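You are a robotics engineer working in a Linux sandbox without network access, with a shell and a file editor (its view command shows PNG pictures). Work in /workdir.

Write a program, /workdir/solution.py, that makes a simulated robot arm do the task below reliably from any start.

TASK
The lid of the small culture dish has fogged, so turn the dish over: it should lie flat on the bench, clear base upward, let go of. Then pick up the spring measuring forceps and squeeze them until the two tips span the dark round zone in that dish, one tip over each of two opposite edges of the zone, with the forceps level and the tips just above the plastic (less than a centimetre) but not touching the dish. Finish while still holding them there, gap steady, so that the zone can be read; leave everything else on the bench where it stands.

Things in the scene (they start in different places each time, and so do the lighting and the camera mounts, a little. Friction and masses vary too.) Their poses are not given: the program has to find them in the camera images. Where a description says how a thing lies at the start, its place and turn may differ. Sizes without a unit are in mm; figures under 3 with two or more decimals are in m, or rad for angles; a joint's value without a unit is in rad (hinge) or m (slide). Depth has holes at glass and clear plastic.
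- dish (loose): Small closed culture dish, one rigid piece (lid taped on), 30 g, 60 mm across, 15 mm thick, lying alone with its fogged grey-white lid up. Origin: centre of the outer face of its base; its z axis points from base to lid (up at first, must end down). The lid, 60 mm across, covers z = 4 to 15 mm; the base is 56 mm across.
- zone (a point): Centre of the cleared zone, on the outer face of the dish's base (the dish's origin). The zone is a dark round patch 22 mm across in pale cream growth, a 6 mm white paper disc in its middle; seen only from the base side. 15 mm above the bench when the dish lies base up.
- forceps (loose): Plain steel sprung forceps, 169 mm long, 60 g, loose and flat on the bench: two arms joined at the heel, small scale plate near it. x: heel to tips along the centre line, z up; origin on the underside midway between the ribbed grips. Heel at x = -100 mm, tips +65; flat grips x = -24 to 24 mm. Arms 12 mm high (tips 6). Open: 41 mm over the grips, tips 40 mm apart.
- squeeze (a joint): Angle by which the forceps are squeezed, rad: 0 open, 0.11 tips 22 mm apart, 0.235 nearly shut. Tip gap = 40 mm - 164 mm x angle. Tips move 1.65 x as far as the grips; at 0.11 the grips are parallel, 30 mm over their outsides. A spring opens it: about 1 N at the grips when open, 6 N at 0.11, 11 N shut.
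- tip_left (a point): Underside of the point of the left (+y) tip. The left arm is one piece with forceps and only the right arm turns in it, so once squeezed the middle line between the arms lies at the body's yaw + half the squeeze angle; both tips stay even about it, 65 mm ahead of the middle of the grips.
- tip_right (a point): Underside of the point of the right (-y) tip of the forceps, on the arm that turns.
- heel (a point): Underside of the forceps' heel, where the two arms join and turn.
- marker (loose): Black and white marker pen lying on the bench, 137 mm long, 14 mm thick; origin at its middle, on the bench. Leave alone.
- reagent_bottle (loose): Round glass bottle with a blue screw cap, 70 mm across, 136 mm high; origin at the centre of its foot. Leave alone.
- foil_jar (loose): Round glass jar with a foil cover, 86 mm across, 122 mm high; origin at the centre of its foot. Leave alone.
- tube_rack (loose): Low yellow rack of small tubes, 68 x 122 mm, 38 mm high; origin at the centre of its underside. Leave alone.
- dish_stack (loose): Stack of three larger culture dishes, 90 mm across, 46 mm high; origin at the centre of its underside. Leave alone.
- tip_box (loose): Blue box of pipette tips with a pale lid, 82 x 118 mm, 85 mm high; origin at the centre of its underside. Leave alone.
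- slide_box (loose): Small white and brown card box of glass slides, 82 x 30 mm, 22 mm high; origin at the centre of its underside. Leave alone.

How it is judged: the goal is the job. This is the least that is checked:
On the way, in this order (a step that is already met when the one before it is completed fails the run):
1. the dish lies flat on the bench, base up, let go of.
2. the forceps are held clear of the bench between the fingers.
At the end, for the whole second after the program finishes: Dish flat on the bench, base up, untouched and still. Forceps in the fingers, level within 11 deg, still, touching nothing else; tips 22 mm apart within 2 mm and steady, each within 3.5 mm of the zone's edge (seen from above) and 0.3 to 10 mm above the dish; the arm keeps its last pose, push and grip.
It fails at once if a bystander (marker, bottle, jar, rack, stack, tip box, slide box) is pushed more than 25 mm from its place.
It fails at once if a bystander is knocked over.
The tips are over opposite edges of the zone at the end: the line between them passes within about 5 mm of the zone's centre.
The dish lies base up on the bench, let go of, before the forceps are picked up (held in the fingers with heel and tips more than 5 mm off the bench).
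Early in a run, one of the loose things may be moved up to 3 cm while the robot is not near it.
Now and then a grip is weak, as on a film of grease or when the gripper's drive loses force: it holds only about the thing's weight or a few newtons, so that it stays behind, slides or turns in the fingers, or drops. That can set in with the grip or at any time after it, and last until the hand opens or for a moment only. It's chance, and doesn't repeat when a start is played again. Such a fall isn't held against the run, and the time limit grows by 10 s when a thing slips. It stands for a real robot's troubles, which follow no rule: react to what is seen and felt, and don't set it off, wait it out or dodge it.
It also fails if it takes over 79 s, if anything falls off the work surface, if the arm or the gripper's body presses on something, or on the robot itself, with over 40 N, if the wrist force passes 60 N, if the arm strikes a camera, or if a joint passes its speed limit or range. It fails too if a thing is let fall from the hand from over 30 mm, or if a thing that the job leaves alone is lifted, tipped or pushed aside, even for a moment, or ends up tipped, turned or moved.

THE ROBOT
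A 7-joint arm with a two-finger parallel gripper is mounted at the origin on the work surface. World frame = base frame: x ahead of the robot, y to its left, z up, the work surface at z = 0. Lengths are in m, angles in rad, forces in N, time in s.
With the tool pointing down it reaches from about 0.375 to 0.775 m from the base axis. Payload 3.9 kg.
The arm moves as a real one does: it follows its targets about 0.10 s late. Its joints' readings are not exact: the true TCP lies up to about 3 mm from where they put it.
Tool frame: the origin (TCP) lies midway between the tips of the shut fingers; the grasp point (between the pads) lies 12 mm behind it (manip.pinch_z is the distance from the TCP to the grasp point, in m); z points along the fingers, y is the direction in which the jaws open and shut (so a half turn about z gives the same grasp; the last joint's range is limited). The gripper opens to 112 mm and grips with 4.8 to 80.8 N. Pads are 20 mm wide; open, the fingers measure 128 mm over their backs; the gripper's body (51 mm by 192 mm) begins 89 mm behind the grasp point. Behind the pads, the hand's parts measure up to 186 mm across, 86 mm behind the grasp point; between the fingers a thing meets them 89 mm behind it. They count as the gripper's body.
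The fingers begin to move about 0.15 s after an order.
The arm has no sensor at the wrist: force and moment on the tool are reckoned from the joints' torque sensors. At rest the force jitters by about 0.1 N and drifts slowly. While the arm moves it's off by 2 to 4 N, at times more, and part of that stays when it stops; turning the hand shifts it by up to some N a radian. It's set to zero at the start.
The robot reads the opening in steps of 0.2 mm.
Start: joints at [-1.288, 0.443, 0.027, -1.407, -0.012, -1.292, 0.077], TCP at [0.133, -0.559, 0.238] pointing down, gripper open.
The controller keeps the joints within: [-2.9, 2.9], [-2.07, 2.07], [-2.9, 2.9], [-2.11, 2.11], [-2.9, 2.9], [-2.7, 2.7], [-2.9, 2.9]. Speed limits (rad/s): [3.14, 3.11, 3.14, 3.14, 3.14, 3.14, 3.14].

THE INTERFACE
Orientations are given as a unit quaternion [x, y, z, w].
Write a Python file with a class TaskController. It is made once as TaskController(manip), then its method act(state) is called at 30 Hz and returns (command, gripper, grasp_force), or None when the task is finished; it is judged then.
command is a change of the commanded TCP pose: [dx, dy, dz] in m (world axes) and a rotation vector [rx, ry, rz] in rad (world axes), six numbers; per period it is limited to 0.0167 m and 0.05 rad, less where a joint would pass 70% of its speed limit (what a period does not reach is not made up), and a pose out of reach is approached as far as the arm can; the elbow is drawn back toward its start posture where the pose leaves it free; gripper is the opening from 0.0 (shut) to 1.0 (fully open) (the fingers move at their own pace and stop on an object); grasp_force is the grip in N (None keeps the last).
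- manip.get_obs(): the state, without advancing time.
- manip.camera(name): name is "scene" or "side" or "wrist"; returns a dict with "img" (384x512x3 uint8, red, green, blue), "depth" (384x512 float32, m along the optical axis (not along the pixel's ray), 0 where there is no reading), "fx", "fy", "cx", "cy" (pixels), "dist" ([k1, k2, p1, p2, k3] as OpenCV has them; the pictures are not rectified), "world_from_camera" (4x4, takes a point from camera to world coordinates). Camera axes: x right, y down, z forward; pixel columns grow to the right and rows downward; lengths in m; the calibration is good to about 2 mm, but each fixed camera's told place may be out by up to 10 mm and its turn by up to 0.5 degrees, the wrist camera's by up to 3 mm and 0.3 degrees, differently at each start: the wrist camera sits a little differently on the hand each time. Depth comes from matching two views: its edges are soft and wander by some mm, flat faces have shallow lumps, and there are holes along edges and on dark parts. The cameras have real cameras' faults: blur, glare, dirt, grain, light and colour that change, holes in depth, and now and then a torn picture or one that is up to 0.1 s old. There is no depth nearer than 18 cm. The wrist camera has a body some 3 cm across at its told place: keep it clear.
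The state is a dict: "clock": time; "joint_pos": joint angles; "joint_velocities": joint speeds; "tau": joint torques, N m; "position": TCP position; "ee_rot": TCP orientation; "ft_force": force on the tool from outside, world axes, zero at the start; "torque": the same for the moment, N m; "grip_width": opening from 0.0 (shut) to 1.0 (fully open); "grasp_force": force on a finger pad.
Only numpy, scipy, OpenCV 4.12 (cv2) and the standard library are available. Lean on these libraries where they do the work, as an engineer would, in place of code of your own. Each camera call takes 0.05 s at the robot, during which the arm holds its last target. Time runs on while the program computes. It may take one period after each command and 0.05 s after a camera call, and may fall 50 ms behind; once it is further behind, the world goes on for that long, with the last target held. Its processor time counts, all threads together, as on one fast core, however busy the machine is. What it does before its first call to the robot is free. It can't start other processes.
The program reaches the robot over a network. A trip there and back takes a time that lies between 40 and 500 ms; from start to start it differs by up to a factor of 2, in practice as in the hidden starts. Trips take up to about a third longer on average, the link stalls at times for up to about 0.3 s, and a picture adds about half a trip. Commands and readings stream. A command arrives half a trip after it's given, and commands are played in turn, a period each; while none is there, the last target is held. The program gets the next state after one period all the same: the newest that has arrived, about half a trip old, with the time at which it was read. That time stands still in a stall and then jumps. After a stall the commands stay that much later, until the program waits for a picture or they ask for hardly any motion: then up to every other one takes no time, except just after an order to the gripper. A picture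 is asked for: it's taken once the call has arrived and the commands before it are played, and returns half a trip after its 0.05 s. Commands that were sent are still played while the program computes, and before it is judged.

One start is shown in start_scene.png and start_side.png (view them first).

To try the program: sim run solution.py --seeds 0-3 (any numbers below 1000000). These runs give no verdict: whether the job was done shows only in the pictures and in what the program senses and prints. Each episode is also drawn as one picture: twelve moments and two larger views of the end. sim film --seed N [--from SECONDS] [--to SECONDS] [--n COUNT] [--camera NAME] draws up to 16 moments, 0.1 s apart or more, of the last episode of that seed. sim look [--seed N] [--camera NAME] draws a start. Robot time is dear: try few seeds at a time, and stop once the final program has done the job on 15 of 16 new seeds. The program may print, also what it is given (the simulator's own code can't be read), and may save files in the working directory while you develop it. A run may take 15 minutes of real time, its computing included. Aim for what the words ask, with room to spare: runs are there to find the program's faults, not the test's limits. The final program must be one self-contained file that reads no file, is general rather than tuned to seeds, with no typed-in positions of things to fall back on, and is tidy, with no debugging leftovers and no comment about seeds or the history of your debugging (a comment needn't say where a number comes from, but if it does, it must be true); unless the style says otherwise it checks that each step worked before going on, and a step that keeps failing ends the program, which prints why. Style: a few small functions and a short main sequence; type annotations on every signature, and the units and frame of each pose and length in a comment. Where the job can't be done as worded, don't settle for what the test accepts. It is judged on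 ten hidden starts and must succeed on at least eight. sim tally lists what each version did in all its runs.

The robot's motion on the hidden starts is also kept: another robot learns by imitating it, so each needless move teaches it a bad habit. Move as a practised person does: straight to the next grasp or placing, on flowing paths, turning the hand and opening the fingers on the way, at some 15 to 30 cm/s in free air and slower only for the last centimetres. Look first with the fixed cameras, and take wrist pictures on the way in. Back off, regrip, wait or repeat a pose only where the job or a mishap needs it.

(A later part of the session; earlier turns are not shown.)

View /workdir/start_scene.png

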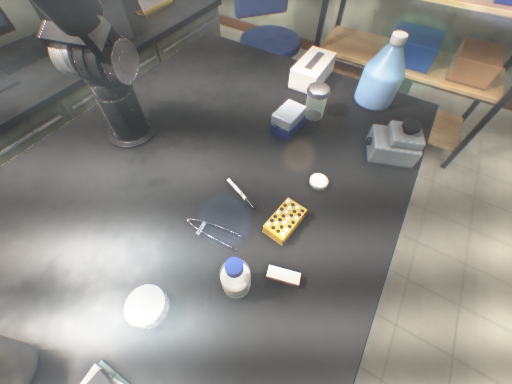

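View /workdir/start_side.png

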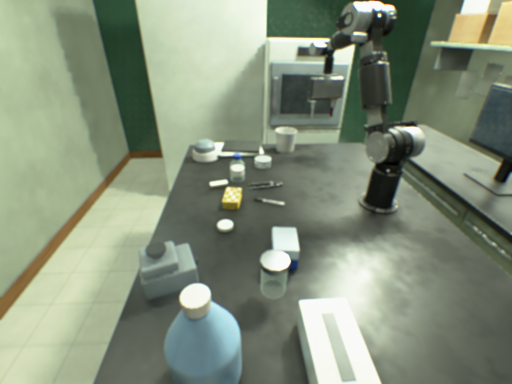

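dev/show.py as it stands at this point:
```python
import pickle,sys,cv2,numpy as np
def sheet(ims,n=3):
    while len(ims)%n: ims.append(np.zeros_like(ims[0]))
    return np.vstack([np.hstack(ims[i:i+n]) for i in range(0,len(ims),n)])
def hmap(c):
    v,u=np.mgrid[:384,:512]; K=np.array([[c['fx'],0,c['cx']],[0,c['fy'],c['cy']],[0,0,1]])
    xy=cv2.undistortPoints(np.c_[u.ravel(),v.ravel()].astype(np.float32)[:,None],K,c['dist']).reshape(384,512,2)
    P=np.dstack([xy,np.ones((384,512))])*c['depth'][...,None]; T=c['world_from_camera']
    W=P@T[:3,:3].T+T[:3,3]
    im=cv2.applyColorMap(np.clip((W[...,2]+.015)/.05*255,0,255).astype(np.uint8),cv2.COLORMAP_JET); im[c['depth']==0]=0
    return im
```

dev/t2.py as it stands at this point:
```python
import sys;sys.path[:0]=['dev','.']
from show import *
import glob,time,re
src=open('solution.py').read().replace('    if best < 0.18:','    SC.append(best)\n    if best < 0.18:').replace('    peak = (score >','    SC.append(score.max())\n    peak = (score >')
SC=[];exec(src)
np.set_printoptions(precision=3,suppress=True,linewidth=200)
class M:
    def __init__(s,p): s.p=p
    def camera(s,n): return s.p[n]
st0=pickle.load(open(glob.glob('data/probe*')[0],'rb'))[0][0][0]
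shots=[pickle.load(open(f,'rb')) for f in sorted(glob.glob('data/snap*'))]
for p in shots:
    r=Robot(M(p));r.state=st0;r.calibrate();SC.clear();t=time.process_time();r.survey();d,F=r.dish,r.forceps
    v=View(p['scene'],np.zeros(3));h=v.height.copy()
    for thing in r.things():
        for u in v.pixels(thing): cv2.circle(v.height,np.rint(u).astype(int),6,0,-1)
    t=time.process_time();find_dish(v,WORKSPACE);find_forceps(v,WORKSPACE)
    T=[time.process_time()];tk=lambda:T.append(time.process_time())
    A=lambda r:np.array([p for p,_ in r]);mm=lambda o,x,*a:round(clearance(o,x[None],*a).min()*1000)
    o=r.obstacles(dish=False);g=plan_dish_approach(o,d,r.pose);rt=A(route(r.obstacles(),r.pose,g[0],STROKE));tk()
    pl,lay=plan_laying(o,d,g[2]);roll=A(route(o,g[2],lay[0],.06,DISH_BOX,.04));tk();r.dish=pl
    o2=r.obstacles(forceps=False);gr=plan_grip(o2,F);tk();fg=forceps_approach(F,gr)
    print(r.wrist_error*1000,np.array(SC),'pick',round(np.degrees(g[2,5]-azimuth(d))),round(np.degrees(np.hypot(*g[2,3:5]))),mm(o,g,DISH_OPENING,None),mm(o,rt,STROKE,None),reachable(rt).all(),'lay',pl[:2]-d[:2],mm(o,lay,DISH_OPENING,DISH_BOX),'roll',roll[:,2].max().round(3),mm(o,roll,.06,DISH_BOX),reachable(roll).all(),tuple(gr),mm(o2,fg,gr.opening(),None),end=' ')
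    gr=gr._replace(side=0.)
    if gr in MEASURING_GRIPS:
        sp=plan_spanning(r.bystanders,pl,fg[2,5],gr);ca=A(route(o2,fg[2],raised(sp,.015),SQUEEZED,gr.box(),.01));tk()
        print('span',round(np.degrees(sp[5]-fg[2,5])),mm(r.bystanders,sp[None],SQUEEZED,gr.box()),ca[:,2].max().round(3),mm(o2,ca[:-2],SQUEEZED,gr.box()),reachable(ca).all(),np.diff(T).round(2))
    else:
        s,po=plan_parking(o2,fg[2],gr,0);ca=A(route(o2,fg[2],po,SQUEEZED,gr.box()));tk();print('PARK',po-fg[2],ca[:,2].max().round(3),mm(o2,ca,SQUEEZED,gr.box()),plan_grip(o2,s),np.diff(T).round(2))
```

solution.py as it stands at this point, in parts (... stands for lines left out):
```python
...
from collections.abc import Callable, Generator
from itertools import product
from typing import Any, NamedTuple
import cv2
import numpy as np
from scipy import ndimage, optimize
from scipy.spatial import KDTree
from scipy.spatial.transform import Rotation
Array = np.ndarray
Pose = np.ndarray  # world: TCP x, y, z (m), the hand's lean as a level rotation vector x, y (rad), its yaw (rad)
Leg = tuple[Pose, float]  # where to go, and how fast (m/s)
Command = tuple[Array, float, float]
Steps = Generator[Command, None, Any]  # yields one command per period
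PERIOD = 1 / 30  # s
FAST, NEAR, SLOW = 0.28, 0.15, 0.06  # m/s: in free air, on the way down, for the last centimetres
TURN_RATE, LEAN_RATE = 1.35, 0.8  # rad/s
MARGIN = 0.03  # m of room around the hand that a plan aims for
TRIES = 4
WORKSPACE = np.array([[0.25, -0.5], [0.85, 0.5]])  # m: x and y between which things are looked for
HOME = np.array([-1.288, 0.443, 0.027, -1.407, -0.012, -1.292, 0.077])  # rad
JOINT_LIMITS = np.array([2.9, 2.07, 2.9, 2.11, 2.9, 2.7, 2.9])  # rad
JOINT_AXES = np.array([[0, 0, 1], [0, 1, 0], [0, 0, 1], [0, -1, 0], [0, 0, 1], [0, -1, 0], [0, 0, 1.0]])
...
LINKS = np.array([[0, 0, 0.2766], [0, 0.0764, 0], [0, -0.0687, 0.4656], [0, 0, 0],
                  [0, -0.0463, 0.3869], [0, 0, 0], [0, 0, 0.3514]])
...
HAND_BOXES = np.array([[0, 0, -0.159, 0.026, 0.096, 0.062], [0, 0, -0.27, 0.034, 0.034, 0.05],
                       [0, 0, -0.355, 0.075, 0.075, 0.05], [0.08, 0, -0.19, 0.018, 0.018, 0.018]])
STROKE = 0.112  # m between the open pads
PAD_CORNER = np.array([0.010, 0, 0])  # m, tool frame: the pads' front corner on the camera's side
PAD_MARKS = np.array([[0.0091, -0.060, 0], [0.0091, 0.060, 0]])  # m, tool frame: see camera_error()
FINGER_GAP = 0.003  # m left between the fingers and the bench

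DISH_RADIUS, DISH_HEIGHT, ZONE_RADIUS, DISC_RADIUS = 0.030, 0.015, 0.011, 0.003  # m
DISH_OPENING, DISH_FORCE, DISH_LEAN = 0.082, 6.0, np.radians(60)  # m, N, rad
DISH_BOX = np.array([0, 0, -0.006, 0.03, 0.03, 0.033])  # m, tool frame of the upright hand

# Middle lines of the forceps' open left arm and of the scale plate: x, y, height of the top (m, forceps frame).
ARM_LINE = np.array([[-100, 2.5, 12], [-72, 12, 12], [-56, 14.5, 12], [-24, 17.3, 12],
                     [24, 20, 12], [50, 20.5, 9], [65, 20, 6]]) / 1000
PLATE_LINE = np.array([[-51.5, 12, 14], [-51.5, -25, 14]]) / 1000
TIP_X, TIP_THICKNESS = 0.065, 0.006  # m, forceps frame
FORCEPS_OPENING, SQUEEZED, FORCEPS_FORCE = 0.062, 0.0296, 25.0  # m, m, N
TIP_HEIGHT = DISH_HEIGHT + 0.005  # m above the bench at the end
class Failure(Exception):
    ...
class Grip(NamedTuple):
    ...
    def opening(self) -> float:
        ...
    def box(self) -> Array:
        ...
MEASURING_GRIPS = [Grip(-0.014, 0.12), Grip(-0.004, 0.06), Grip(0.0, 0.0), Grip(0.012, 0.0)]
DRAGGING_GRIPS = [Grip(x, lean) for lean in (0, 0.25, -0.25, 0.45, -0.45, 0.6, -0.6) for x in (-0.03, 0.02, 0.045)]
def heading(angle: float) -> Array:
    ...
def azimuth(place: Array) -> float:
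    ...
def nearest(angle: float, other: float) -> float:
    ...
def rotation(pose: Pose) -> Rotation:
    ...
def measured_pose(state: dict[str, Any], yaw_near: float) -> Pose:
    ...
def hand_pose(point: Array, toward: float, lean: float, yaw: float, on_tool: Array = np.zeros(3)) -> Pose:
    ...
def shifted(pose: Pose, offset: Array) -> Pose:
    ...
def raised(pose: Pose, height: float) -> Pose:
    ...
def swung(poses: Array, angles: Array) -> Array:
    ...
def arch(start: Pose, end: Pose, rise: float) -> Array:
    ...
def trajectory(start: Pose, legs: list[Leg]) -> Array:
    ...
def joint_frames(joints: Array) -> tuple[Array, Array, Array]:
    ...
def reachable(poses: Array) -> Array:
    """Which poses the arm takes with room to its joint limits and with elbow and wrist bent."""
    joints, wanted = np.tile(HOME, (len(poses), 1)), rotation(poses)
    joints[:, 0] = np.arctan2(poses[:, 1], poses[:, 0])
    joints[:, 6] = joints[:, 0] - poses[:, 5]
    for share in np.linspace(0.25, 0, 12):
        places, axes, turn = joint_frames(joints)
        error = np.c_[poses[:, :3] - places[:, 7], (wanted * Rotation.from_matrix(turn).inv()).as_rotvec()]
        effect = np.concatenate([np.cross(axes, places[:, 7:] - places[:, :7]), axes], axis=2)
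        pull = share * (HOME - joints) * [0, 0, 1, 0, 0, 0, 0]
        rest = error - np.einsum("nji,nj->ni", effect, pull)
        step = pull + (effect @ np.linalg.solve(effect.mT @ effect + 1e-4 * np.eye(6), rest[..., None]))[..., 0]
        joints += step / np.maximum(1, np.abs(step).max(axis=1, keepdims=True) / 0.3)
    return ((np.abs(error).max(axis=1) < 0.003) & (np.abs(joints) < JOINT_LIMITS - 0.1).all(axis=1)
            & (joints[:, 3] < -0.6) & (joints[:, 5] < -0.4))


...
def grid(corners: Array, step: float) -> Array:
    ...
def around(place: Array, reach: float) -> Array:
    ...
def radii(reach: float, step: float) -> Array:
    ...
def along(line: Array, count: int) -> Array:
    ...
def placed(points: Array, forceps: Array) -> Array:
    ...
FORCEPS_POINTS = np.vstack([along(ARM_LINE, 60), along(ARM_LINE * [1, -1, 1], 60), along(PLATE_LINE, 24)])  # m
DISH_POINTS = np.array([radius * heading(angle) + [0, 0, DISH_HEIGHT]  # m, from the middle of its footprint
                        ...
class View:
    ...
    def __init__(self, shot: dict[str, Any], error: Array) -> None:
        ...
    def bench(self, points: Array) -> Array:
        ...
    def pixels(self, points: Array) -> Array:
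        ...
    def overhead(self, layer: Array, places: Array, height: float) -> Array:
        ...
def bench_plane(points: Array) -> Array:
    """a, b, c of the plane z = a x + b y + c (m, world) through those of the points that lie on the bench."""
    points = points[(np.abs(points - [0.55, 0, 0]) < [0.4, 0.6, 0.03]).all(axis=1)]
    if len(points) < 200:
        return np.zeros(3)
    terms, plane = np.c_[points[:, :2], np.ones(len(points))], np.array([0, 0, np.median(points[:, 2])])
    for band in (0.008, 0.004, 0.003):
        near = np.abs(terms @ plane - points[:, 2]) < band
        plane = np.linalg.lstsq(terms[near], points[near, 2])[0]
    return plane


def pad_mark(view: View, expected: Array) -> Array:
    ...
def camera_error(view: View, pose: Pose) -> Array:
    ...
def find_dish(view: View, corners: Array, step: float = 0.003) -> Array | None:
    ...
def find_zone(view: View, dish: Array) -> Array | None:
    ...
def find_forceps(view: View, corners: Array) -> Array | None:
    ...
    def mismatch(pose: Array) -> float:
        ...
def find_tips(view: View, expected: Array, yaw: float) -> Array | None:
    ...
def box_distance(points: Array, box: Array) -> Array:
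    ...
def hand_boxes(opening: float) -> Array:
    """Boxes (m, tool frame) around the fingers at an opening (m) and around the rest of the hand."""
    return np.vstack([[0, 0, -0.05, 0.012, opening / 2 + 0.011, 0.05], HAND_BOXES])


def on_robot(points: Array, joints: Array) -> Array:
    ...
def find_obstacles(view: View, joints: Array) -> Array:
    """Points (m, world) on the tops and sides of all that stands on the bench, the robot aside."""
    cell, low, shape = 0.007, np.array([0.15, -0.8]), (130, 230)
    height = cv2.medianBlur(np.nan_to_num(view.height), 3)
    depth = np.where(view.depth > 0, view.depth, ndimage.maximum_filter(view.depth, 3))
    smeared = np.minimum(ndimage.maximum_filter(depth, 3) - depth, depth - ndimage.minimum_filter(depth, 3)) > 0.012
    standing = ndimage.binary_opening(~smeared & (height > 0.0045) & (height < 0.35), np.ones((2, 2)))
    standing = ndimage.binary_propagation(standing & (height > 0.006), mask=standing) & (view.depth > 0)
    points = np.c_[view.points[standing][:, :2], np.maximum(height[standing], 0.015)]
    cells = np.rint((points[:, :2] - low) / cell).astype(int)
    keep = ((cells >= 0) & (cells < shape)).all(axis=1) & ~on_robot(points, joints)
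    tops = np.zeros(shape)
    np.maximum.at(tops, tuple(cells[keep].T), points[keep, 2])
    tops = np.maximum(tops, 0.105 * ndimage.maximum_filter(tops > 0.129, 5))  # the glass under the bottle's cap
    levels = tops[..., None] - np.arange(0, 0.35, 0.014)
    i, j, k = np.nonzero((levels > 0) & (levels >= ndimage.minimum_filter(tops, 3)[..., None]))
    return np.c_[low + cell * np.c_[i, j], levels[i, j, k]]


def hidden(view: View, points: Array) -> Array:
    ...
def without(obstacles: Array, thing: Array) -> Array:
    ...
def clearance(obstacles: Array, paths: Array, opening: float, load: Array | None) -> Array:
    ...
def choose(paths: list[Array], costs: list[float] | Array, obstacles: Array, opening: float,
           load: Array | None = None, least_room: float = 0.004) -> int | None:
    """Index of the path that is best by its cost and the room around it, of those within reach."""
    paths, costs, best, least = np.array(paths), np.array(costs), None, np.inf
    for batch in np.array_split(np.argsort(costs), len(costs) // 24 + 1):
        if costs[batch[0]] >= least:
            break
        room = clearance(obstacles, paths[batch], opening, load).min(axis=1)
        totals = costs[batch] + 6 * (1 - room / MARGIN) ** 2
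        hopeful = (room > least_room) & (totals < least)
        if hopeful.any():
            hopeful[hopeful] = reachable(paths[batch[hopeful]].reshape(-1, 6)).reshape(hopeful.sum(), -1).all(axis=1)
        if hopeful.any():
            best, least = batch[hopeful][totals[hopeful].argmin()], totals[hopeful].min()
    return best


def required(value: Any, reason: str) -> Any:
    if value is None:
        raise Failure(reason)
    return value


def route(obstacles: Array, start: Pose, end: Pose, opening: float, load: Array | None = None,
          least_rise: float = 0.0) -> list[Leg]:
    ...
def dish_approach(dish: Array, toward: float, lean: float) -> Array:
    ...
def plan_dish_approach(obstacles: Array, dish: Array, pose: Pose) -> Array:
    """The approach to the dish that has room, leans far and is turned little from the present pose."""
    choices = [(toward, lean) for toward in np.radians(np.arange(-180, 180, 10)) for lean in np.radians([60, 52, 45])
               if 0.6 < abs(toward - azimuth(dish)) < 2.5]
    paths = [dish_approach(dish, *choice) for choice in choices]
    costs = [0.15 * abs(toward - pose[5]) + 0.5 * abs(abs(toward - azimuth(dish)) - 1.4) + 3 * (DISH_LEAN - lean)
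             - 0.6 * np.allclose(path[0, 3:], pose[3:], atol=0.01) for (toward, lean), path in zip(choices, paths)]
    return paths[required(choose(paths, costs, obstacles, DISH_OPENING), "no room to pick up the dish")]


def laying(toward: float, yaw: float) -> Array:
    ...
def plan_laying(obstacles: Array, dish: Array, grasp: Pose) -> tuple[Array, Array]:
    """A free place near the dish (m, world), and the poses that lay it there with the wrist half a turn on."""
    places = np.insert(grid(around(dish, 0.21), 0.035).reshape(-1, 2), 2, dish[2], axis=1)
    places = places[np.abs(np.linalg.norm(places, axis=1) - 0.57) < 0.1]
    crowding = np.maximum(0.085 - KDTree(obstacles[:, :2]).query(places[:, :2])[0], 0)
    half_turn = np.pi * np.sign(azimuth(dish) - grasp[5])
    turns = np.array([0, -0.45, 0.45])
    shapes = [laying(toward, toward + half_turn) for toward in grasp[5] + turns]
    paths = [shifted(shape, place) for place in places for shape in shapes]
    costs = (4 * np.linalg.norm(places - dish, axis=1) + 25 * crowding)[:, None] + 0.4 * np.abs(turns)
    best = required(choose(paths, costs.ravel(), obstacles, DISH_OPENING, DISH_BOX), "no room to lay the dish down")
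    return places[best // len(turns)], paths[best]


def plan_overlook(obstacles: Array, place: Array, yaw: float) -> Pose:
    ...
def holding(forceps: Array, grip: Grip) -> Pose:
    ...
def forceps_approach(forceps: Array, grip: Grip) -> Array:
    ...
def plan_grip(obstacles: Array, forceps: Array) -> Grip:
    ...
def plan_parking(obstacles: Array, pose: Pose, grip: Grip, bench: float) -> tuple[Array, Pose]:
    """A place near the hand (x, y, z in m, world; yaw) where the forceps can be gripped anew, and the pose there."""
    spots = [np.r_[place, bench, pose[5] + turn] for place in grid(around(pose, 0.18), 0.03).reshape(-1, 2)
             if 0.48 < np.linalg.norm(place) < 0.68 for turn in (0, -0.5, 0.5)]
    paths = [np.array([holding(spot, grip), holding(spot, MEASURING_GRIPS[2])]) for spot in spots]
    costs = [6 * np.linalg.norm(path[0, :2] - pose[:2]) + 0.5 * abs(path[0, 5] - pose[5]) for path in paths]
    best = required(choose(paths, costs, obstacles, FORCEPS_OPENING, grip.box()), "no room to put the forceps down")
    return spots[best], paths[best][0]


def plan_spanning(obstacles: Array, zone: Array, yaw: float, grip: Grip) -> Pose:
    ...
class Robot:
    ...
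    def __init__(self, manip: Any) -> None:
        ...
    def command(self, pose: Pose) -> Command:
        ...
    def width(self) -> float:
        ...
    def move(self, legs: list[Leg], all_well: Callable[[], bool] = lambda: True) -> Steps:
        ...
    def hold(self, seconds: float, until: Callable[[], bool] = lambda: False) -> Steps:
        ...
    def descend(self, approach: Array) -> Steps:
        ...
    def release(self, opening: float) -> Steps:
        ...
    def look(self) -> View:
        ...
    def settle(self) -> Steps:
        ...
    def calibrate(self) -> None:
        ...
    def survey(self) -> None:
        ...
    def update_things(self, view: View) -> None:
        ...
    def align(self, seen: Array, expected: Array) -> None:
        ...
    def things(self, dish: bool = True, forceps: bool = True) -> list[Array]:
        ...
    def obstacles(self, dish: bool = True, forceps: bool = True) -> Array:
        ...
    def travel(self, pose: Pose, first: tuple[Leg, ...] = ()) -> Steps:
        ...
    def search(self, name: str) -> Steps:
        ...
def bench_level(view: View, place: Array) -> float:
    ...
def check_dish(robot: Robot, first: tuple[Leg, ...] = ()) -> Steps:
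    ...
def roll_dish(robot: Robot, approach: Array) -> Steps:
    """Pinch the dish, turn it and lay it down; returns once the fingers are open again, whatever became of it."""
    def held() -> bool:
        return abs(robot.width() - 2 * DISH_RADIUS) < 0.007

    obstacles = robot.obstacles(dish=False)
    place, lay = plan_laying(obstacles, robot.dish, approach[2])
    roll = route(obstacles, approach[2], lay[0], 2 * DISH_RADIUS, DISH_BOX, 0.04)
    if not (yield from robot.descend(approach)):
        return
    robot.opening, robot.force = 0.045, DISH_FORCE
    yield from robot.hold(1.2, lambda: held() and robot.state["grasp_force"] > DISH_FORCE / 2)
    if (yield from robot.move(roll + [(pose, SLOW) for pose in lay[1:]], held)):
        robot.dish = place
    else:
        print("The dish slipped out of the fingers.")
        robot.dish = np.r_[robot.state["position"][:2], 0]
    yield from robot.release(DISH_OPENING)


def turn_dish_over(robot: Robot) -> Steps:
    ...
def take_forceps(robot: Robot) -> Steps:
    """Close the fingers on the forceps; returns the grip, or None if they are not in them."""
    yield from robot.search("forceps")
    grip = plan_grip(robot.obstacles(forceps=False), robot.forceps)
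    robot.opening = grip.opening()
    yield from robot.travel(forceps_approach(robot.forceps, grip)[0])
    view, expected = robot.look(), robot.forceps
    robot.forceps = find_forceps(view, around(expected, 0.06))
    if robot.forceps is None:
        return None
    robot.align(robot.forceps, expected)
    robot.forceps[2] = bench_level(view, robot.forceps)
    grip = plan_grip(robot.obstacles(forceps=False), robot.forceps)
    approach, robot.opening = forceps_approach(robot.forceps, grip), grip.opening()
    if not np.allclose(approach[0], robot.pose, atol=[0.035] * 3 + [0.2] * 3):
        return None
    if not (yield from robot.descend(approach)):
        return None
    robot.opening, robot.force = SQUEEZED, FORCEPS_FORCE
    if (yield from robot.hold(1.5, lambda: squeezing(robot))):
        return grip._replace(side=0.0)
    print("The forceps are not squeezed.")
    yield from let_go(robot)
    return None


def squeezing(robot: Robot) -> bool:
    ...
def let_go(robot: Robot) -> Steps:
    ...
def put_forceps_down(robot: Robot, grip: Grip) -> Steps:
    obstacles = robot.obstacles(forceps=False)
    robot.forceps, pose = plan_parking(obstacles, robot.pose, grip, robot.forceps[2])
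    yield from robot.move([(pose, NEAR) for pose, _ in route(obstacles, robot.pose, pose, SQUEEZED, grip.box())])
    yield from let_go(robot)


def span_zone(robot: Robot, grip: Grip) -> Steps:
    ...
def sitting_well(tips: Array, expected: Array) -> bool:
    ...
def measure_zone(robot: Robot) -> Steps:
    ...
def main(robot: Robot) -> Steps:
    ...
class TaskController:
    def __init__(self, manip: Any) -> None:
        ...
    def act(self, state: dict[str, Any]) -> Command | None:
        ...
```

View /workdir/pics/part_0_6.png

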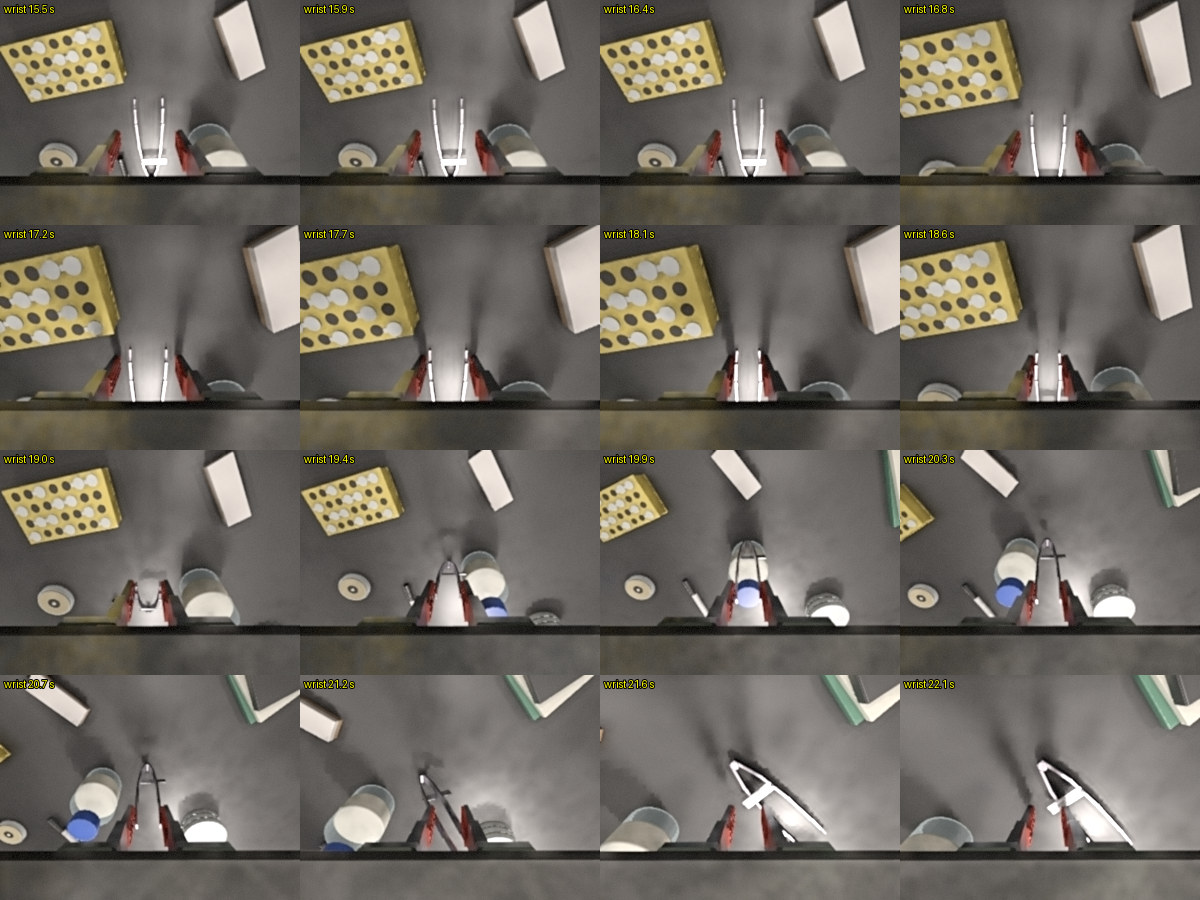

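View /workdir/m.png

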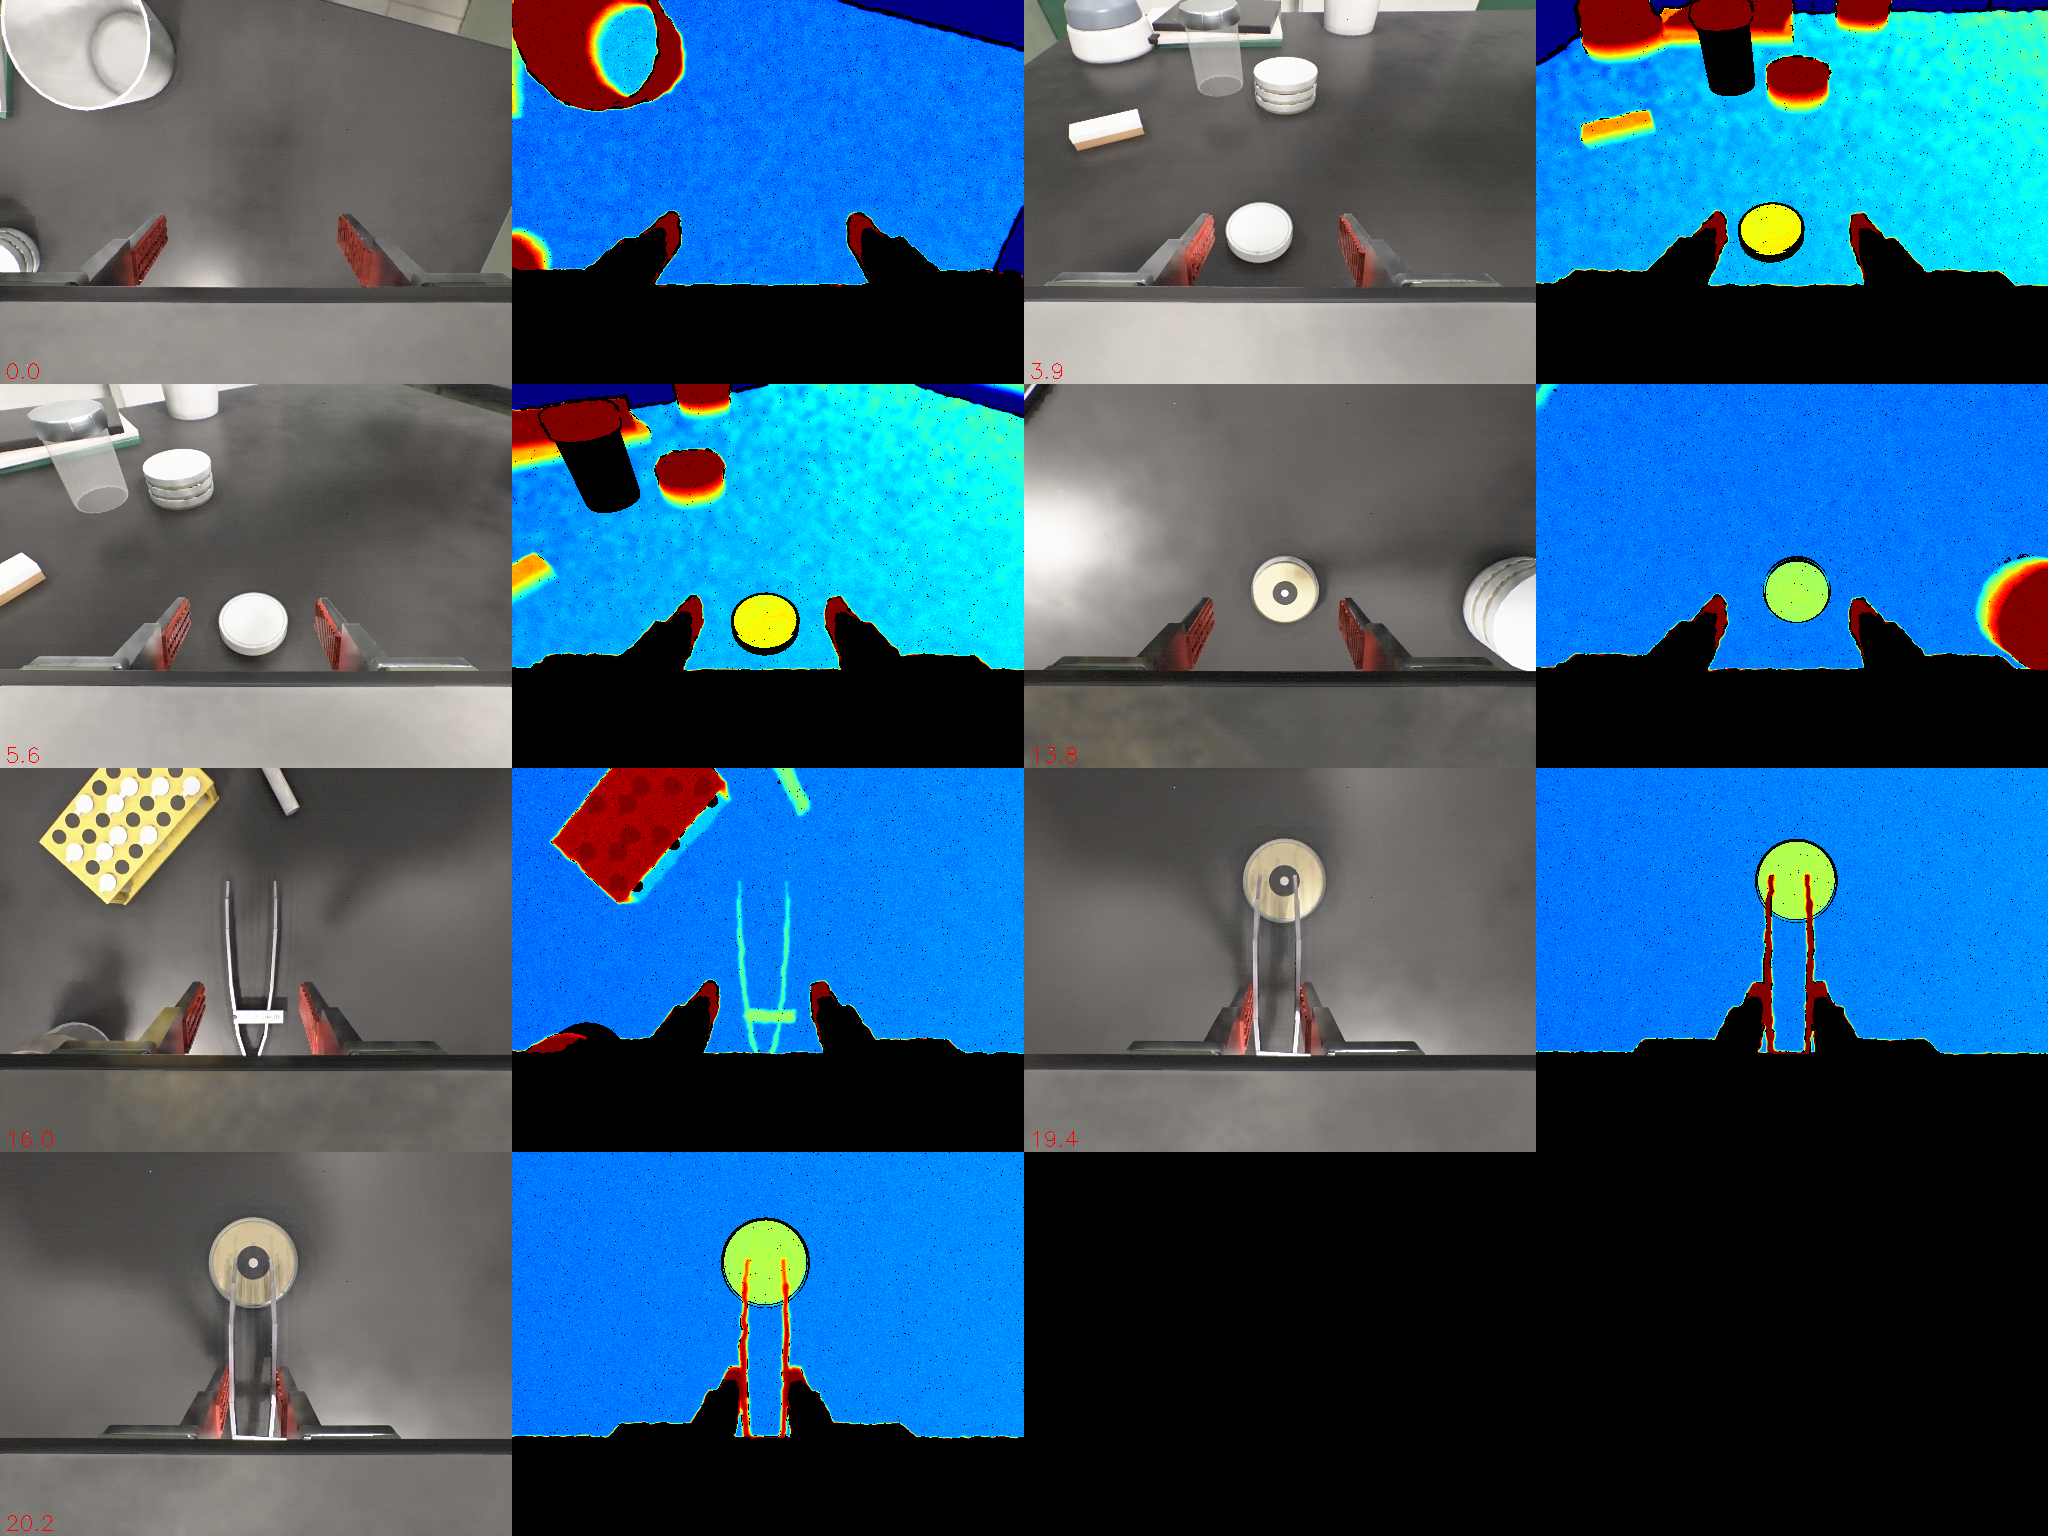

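```bash
cd /workdir; cat > dev/replay.py <<'E'
import sys;sys.path[:0]=['dev','.']
from show import *
from solution import *
np.set_printoptions(precision=3,suppress=True,linewidth=200)
log,pics=pickle.load(open(sys.argv[1],'rb'))
class M:
    def camera(s,n): return s.c
m=M();r=Robot(m);ims=[]
for n,c,o in pics:
    if n!='scene': continue
    m.c=c;r.state=o;r.survey();ob=r.obstacles()
    im=np.zeros((560,400,3),np.uint8);px=lambda p:(int((p[0]-.15)*450),int((.65-p[1])*450))
    for q in ob[np.argsort(ob[:,2])]: cv2.circle(im,px(q),1,cv2.applyColorMap(np.uint8([[min(255,40+q[2]*1400)]]),cv2.COLORMAP_JET)[0,0].tolist(),-1)
    cv2.circle(im,px(o['position']),4,(255,255,255));ims.append(np.vstack([im,cv2.resize(c['img'][...,::-1],(400,300))]))
    if r.dish is not None:
      print([(t,int(1000*clearance(r.obstacles(dish=False),dish_approach(r.dish,np.radians(t),DISH_LEAN)[None],DISH_OPENING,None).min()),int(reachable(dish_approach(r.dish,np.radians(t),DISH_LEAN)).all())) for t in list(range(-150,-50,10))+list(range(30,130,10))])
cv2.imwrite('m.png',sheet(ims,4))
E
python3 dev/replay.py data/run_214185834.pkl; python3 dev/replay.py data/run_214199702.pkl
```

View /workdir/m.png

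```text
[(-150, 0, 1), (-140, 0, 1), (-130, 0, 1), (-120, 0, 1), (-110, 0, 1), (-100, 0, 1), (-90, 0, 1), (-80, 0, 0), (-70, 0, 0), (-60, 0, 0), (30, 0, 0), (40, 0, 1), (50, 0, 1), (60, 0, 1), (70, 0, 1), (80, 0, 1), (90, 0, 1), (100, 0, 1), (110, 0, 1), (120, 0, 0)]
[(-150, 30, 0), (-140, 30, 0), (-130, 30, 1), (-120, 15, 1), (-110, 14, 1), (-100, 14, 1), (-90, 23, 1), (-80, 30, 0), (-70, 30, 0), (-60, 30, 0), (30, 30, 0), (40, 30, 0), (50, 30, 0), (60, 30, 1), (70, 30, 1), (80, 30, 1), (90, 0, 1), (100, 0, 1), (110, 0, 1), (120, 0, 1)]
[(-150, 30, 0), (-140, 30, 1), (-130, 30, 1), (-120, 30, 1), (-110, 17, 1), (-100, 19, 1), (-90, 16, 1), (-80, 0, 1), (-70, 0, 0), (-60, 0, 0), (30, 30, 0), (40, 30, 0), (50, 30, 1), (60, 30, 1), (70, 30, 1), (80, 16, 1), (90, 0, 1), (100, 0, 1), (110, 0, 1), (120, 0, 1)]
[(-150, 30, 0), (-140, 30, 1), (-130, 30, 1), (-120, 30, 1), (-110, 18, 1), (-100, 20, 1), (-90, 17, 1), (-80, 30, 1), (-70, 30, 0), (-60, 30, 0), (30, 30, 0), (40, 30, 0), (50, 30, 1), (60, 30, 1), (70, 30, 1), (80, 11, 1), (90, 0, 1), (100, 0, 1), (110, 0, 1), (120, 0, 1)]
[(-150, 30, 0), (-140, 30, 1), (-130, 30, 1), (-120, 30, 1), (-110, 30, 1), (-100, 30, 1), (-90, 30, 0), (-80, 30, 0), (-70, 30, 0), (-60, 30, 0), (30, 30, 0), (40, 29, 0), (50, 17, 1), (60, 16, 1), (70, 24, 1), (80, 25, 1), (90, 12, 1), (100, 0, 1), (110, 0, 1), (120, 0, 1)]
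```

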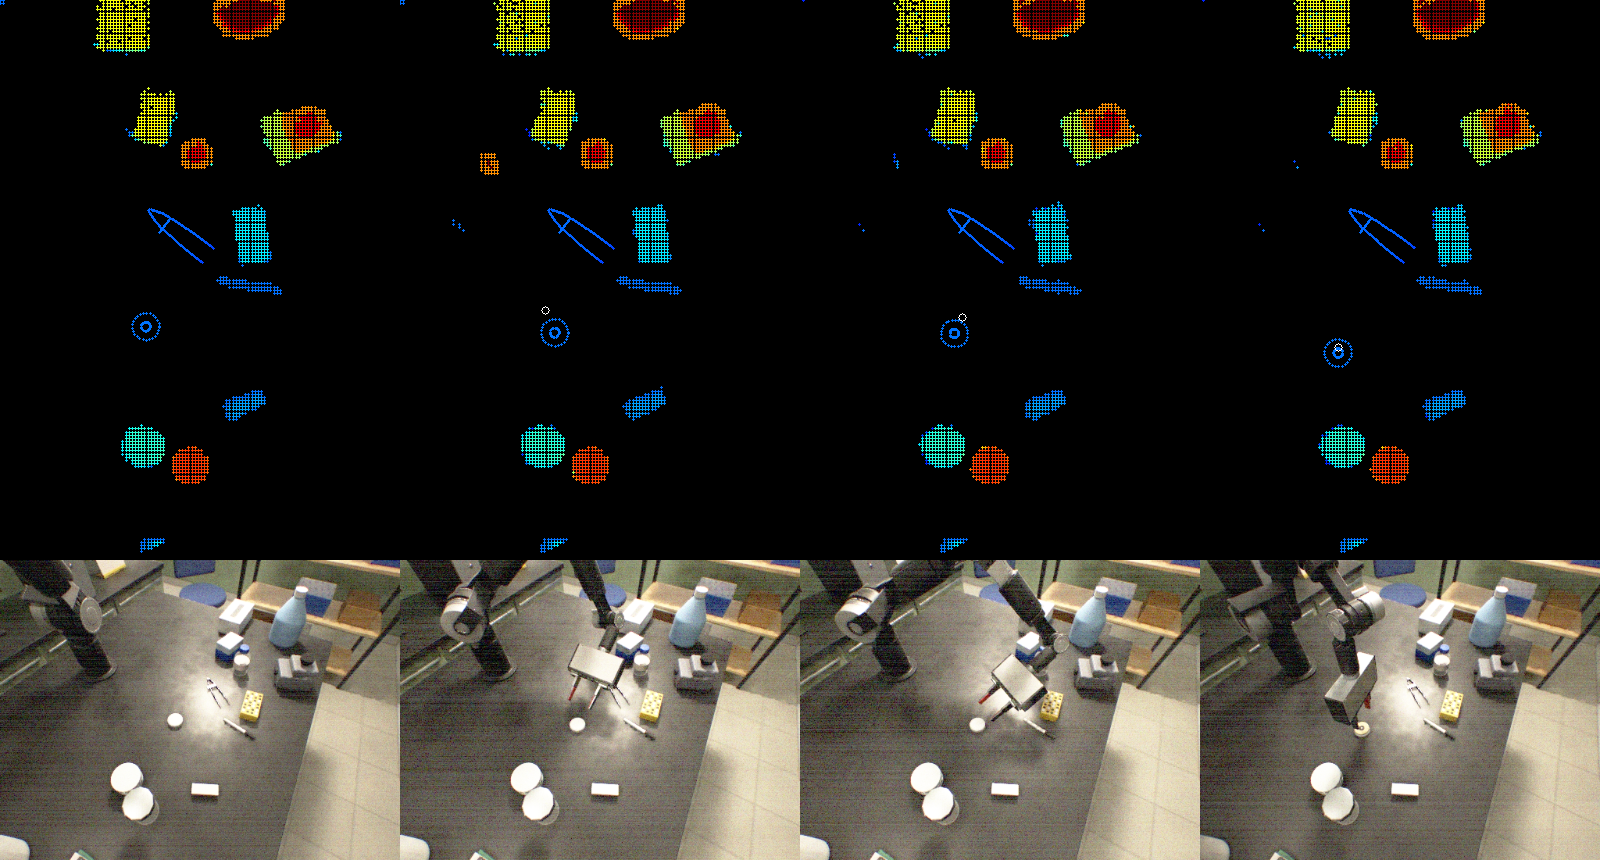

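```bash
cd /workdir; python3 - <<'E'
s=open('/workdir/solution.py').read()
def rep(a,b):
    global s
    assert s.count(a)==1,(s.count(a),a); s=s.replace(a,b)
rep('''    depth = np.where(view.depth > 0, view.depth, ndimage.maximum_filter(view.depth, 3))
    smeared = np.minimum(ndimage.maximum_filter(depth, 3) - depth, depth - ndimage.minimum_filter(depth, 3)) > 0.012
    standing = ndimage.binary_opening(~smeared & (height > 0.0045) & (height < 0.35), np.ones((2, 2)))
    standing = ndimage.binary_propagation(standing & (height > 0.006), mask=standing) & (view.depth > 0)
''','''    standing, robot = (height > 0.0045) & (view.depth > 0), np.zeros(height.shape, bool)
    robot[standing] = on_robot(view.points[standing], joints)
    alike = sum(np.abs(np.roll(view.depth, shift, (0, 1)) - view.depth) < 0.008 for shift in product((-1, 0, 1), repeat=2))
    standing &= (alike >= 6) & (height < 0.35) & ~ndimage.maximum_filter(robot, 9)  # no depth smeared along edges
    standing = ndimage.binary_opening(standing, np.ones((2, 2)))
    standing = ndimage.binary_propagation(standing & (height > 0.006), mask=standing)
''')
rep('.all(axis=1) & ~on_robot(points, joints)','.all(axis=1)')
rep('''np.vstack([[0, 0, -0.05, 0.012, opening / 2 + 0.011, 0.05], HAND_BOXES])''','''np.vstack([[0, 0, -0.022, 0.011, opening / 2 + 0.008, 0.022], [0, 0, -0.072, 0.014, opening / 2 + 0.011, 0.028],
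                      HAND_BOXES])''')
rep('DISH_LEAN = 0.082','DISH_LEAN = 0.076')
rep('- 0.6 * np.allclose','- 2.5 * np.allclose')
rep('least_room: float = 0.004','least_room: float = 0.002')
rep('''        room = clearance(obstacles, paths[batch], opening, load).min(axis=1)
        totals = costs[batch] + 6 * (1 - room / MARGIN) ** 2
        hopeful = (room > least_room) & (totals < least)''','''        room = clearance(obstacles, paths[batch], opening, load)
        crowding = (1 - room / MARGIN) ** 2
        totals = costs[batch] + 5 * crowding.max(axis=1) + 4 * crowding.mean(axis=1)
        hopeful = (room.min(axis=1) > least_room) & (totals < least)''')
rep('''def required(''','''def choose_with_way(start: Pose, rise: float, paths: list[Array], costs: list[float] | Array, obstacles: Array,
                    opening: float, load: Array) -> int | None:
    """As choose(), but first among the paths to which a low arch, rising by `rise` (m), is free from a start."""
    whole = [np.vstack([arch(start, path[0], rise)[5:15:3], path]) for path in paths]
    best = choose(whole, costs, obstacles, opening, load, 0.006)
    return choose(paths, costs, obstacles, opening, load) if best is None else best


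def required(''')
rep('''    best = required(choose(paths, costs.ravel(), obstacles, DISH_OPENING, DISH_BOX), "no room to lay the dish down")
    return places[best // len(turns)], paths[best]''','''    best = choose_with_way(grasp, ROLL_RISE, paths, costs.ravel(), obstacles, 2 * DISH_RADIUS, DISH_BOX)
    return places[required(best, "no room to lay the dish down") // len(turns)], paths[best]''')
rep('DISH_BOX, 0.04)','DISH_BOX, ROLL_RISE)')
rep('''DISH_BOX = ''','''ROLL_RISE = 0.04  # m: lifts the arch on which the dish is turned, so that the gripper's body clears the bench
DISH_BOX = ''')
rep('''    best = required(choose(paths, costs, obstacles, FORCEPS_OPENING, grip.box()), "no room to put the forceps down")
    return spots[best], paths[best][0]''','''    best = choose_with_way(pose, 0, paths, costs, obstacles, FORCEPS_OPENING, grip.box())
    return spots[required(best, "no room to put the forceps down")], paths[best][0]''')
rep('''    robot.opening, robot.force = SQUEEZED, FORCEPS_FORCE
    if (yield from robot.hold(1.5, lambda: squeezing(robot))):
        return grip._replace(side=0.0)
''','''    grip = grip._replace(side=0.0)
    if grip in MEASURING_GRIPS:
        robot.opening, robot.force = SQUEEZED, FORCEPS_FORCE
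        closed = yield from robot.hold(1.5, lambda: squeezing(robot))
    else:
        robot.opening, robot.force = 0.0, FORCEPS_FORCE
        closed = yield from robot.hold(1.8, lambda: robot.state["grasp_force"] > 0.8 * FORCEPS_FORCE)
    if closed:
        return grip
''')
rep('''    yield from robot.move([(pose, NEAR) for pose, _ in route(obstacles, robot.pose, pose, SQUEEZED, grip.box())])
''','''    legs, resting = route(obstacles, robot.pose, raised(pose, 0.001), SQUEEZED, grip.box()), robot.state["ft_force"][2]
    yield from robot.move([(pose, NEAR if pose[2] > 0.025 else SLOW) for pose, _ in legs],
                          lambda: robot.state["ft_force"][2] < resting + 15)
''')
open('/workdir/solution.py','w').write(s)
E
sed -i 's/DISH_BOX,.04/DISH_BOX,ROLL_RISE/; s/^shots=\(.*\)$/shots=\1+[dict(wrist=(P:=pickle.load(open(f,"rb"))[1])[0][1],scene=P[1][1]) for f in ["data\/run_214185834.pkl"]]/' dev/t2.py; OPENBLAS_NUM_THREADS=1 python3 dev/t2.py | cut -c48-;  python3 dev/replay.py data/run_214199702.pkl >/dev/null
```

View /workdir/m.png

```text
] pick -77 60 30 30 True lay [0. 0.] 26 roll 0.06 30 True (-0.014, 0.12, 0) 17 span 50 30 0.088 17 True [0.02 0.03 0.01 0.03]
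ick -75 60 30 30 True lay [0. 0.] 26 roll 0.06 26 True (-0.004, 0.06, 0) 16 span 0 30 0.073 16 True [0.02 0.04 0.01 0.03]
] pick -63 52 29 30 True lay [-0.035 -0.07 ] 20 roll 0.135 20 True (-0.014, 0.12, 0) 30 span 0 30 0.059 28 True [0.02 0.08 0.01 0.03]
] pick -62 60 29 30 True lay [0.    0.035] 26 roll 0.075 27 True (-0.014, 0.12, 0) 30 span 0 30 0.088 30 True [0.02 0.04 0.01 0.03]
] pick -81 60 25 30 True lay [ 0.    -0.035] 26 roll 0.06 25 True (-0.014, 0.12, 0) 30 span -50 30 0.059 28 True [0.02 0.03 0.01 0.03]
] pick -76 52 30 30 True lay [-0.07 -0.07] 26 roll 0.06 30 True (0.045, -0.25, 0) 28 PARK [ 0.014  0.041 -0.    -0.124  0.001  0.5  ] 0.065 12 Grip(x=0.012, lean=0.0, side=0) [0.02 0.04 0.02 0.17]
] pick -75 60 8 30 True lay [0.105 0.105] 24 roll 0.21 0 True (-0.014, 0.12, 0) 26 span -40 27 0.073 26 True [0.02 0.17 0.01 0.03]
ick 76 60 30 30 True lay [-0.035 -0.07 ] 26 roll 0.06 30 True (-0.014, 0.12, 0) 30 span -10 30 0.073 30 True [0.02 0.04 0.01 0.03]
] pick -64 60 30 30 True lay [0.    0.035] 26 roll 0.075 29 True (-0.014, 0.12, 0) 30 span 0 30 0.073 28 True [0.02 0.03 0.01 0.02]
] pick 90 60 28 30 True lay [-0.14 -0.07] 26 roll 0.075 22 True (-0.014, 0.12, 0) 20 span 30 30 0.059 20 True [0.02 0.05 0.01 0.02]
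] pick 77 60 26 30 True lay [0.035 0.07 ] 25 roll 0.06 25 True (0.045, -0.25, 0.022) 21 PARK [ 0.042  0.045 -0.    -0.102  0.07   0.5  ] 0.08 19 Grip(x=0.012, lean=0.0, side=0) [0.02 0.04 0.05 0.13]
ick -110 60 30 30 True lay [0. 0.] 26 roll 0.06 30 True (-0.014, 0.12, 0) 30 span -50 30 0.059 28 True [0.02 0.03 0.01 0.02]
] pick -65 60 16 30 True lay [0.   0.07] 23 roll 0.075 12 True (-0.014, 0.12, 0) 24 span 0 26 0.088 24 True [0.03 0.06 0.01 0.03]
```

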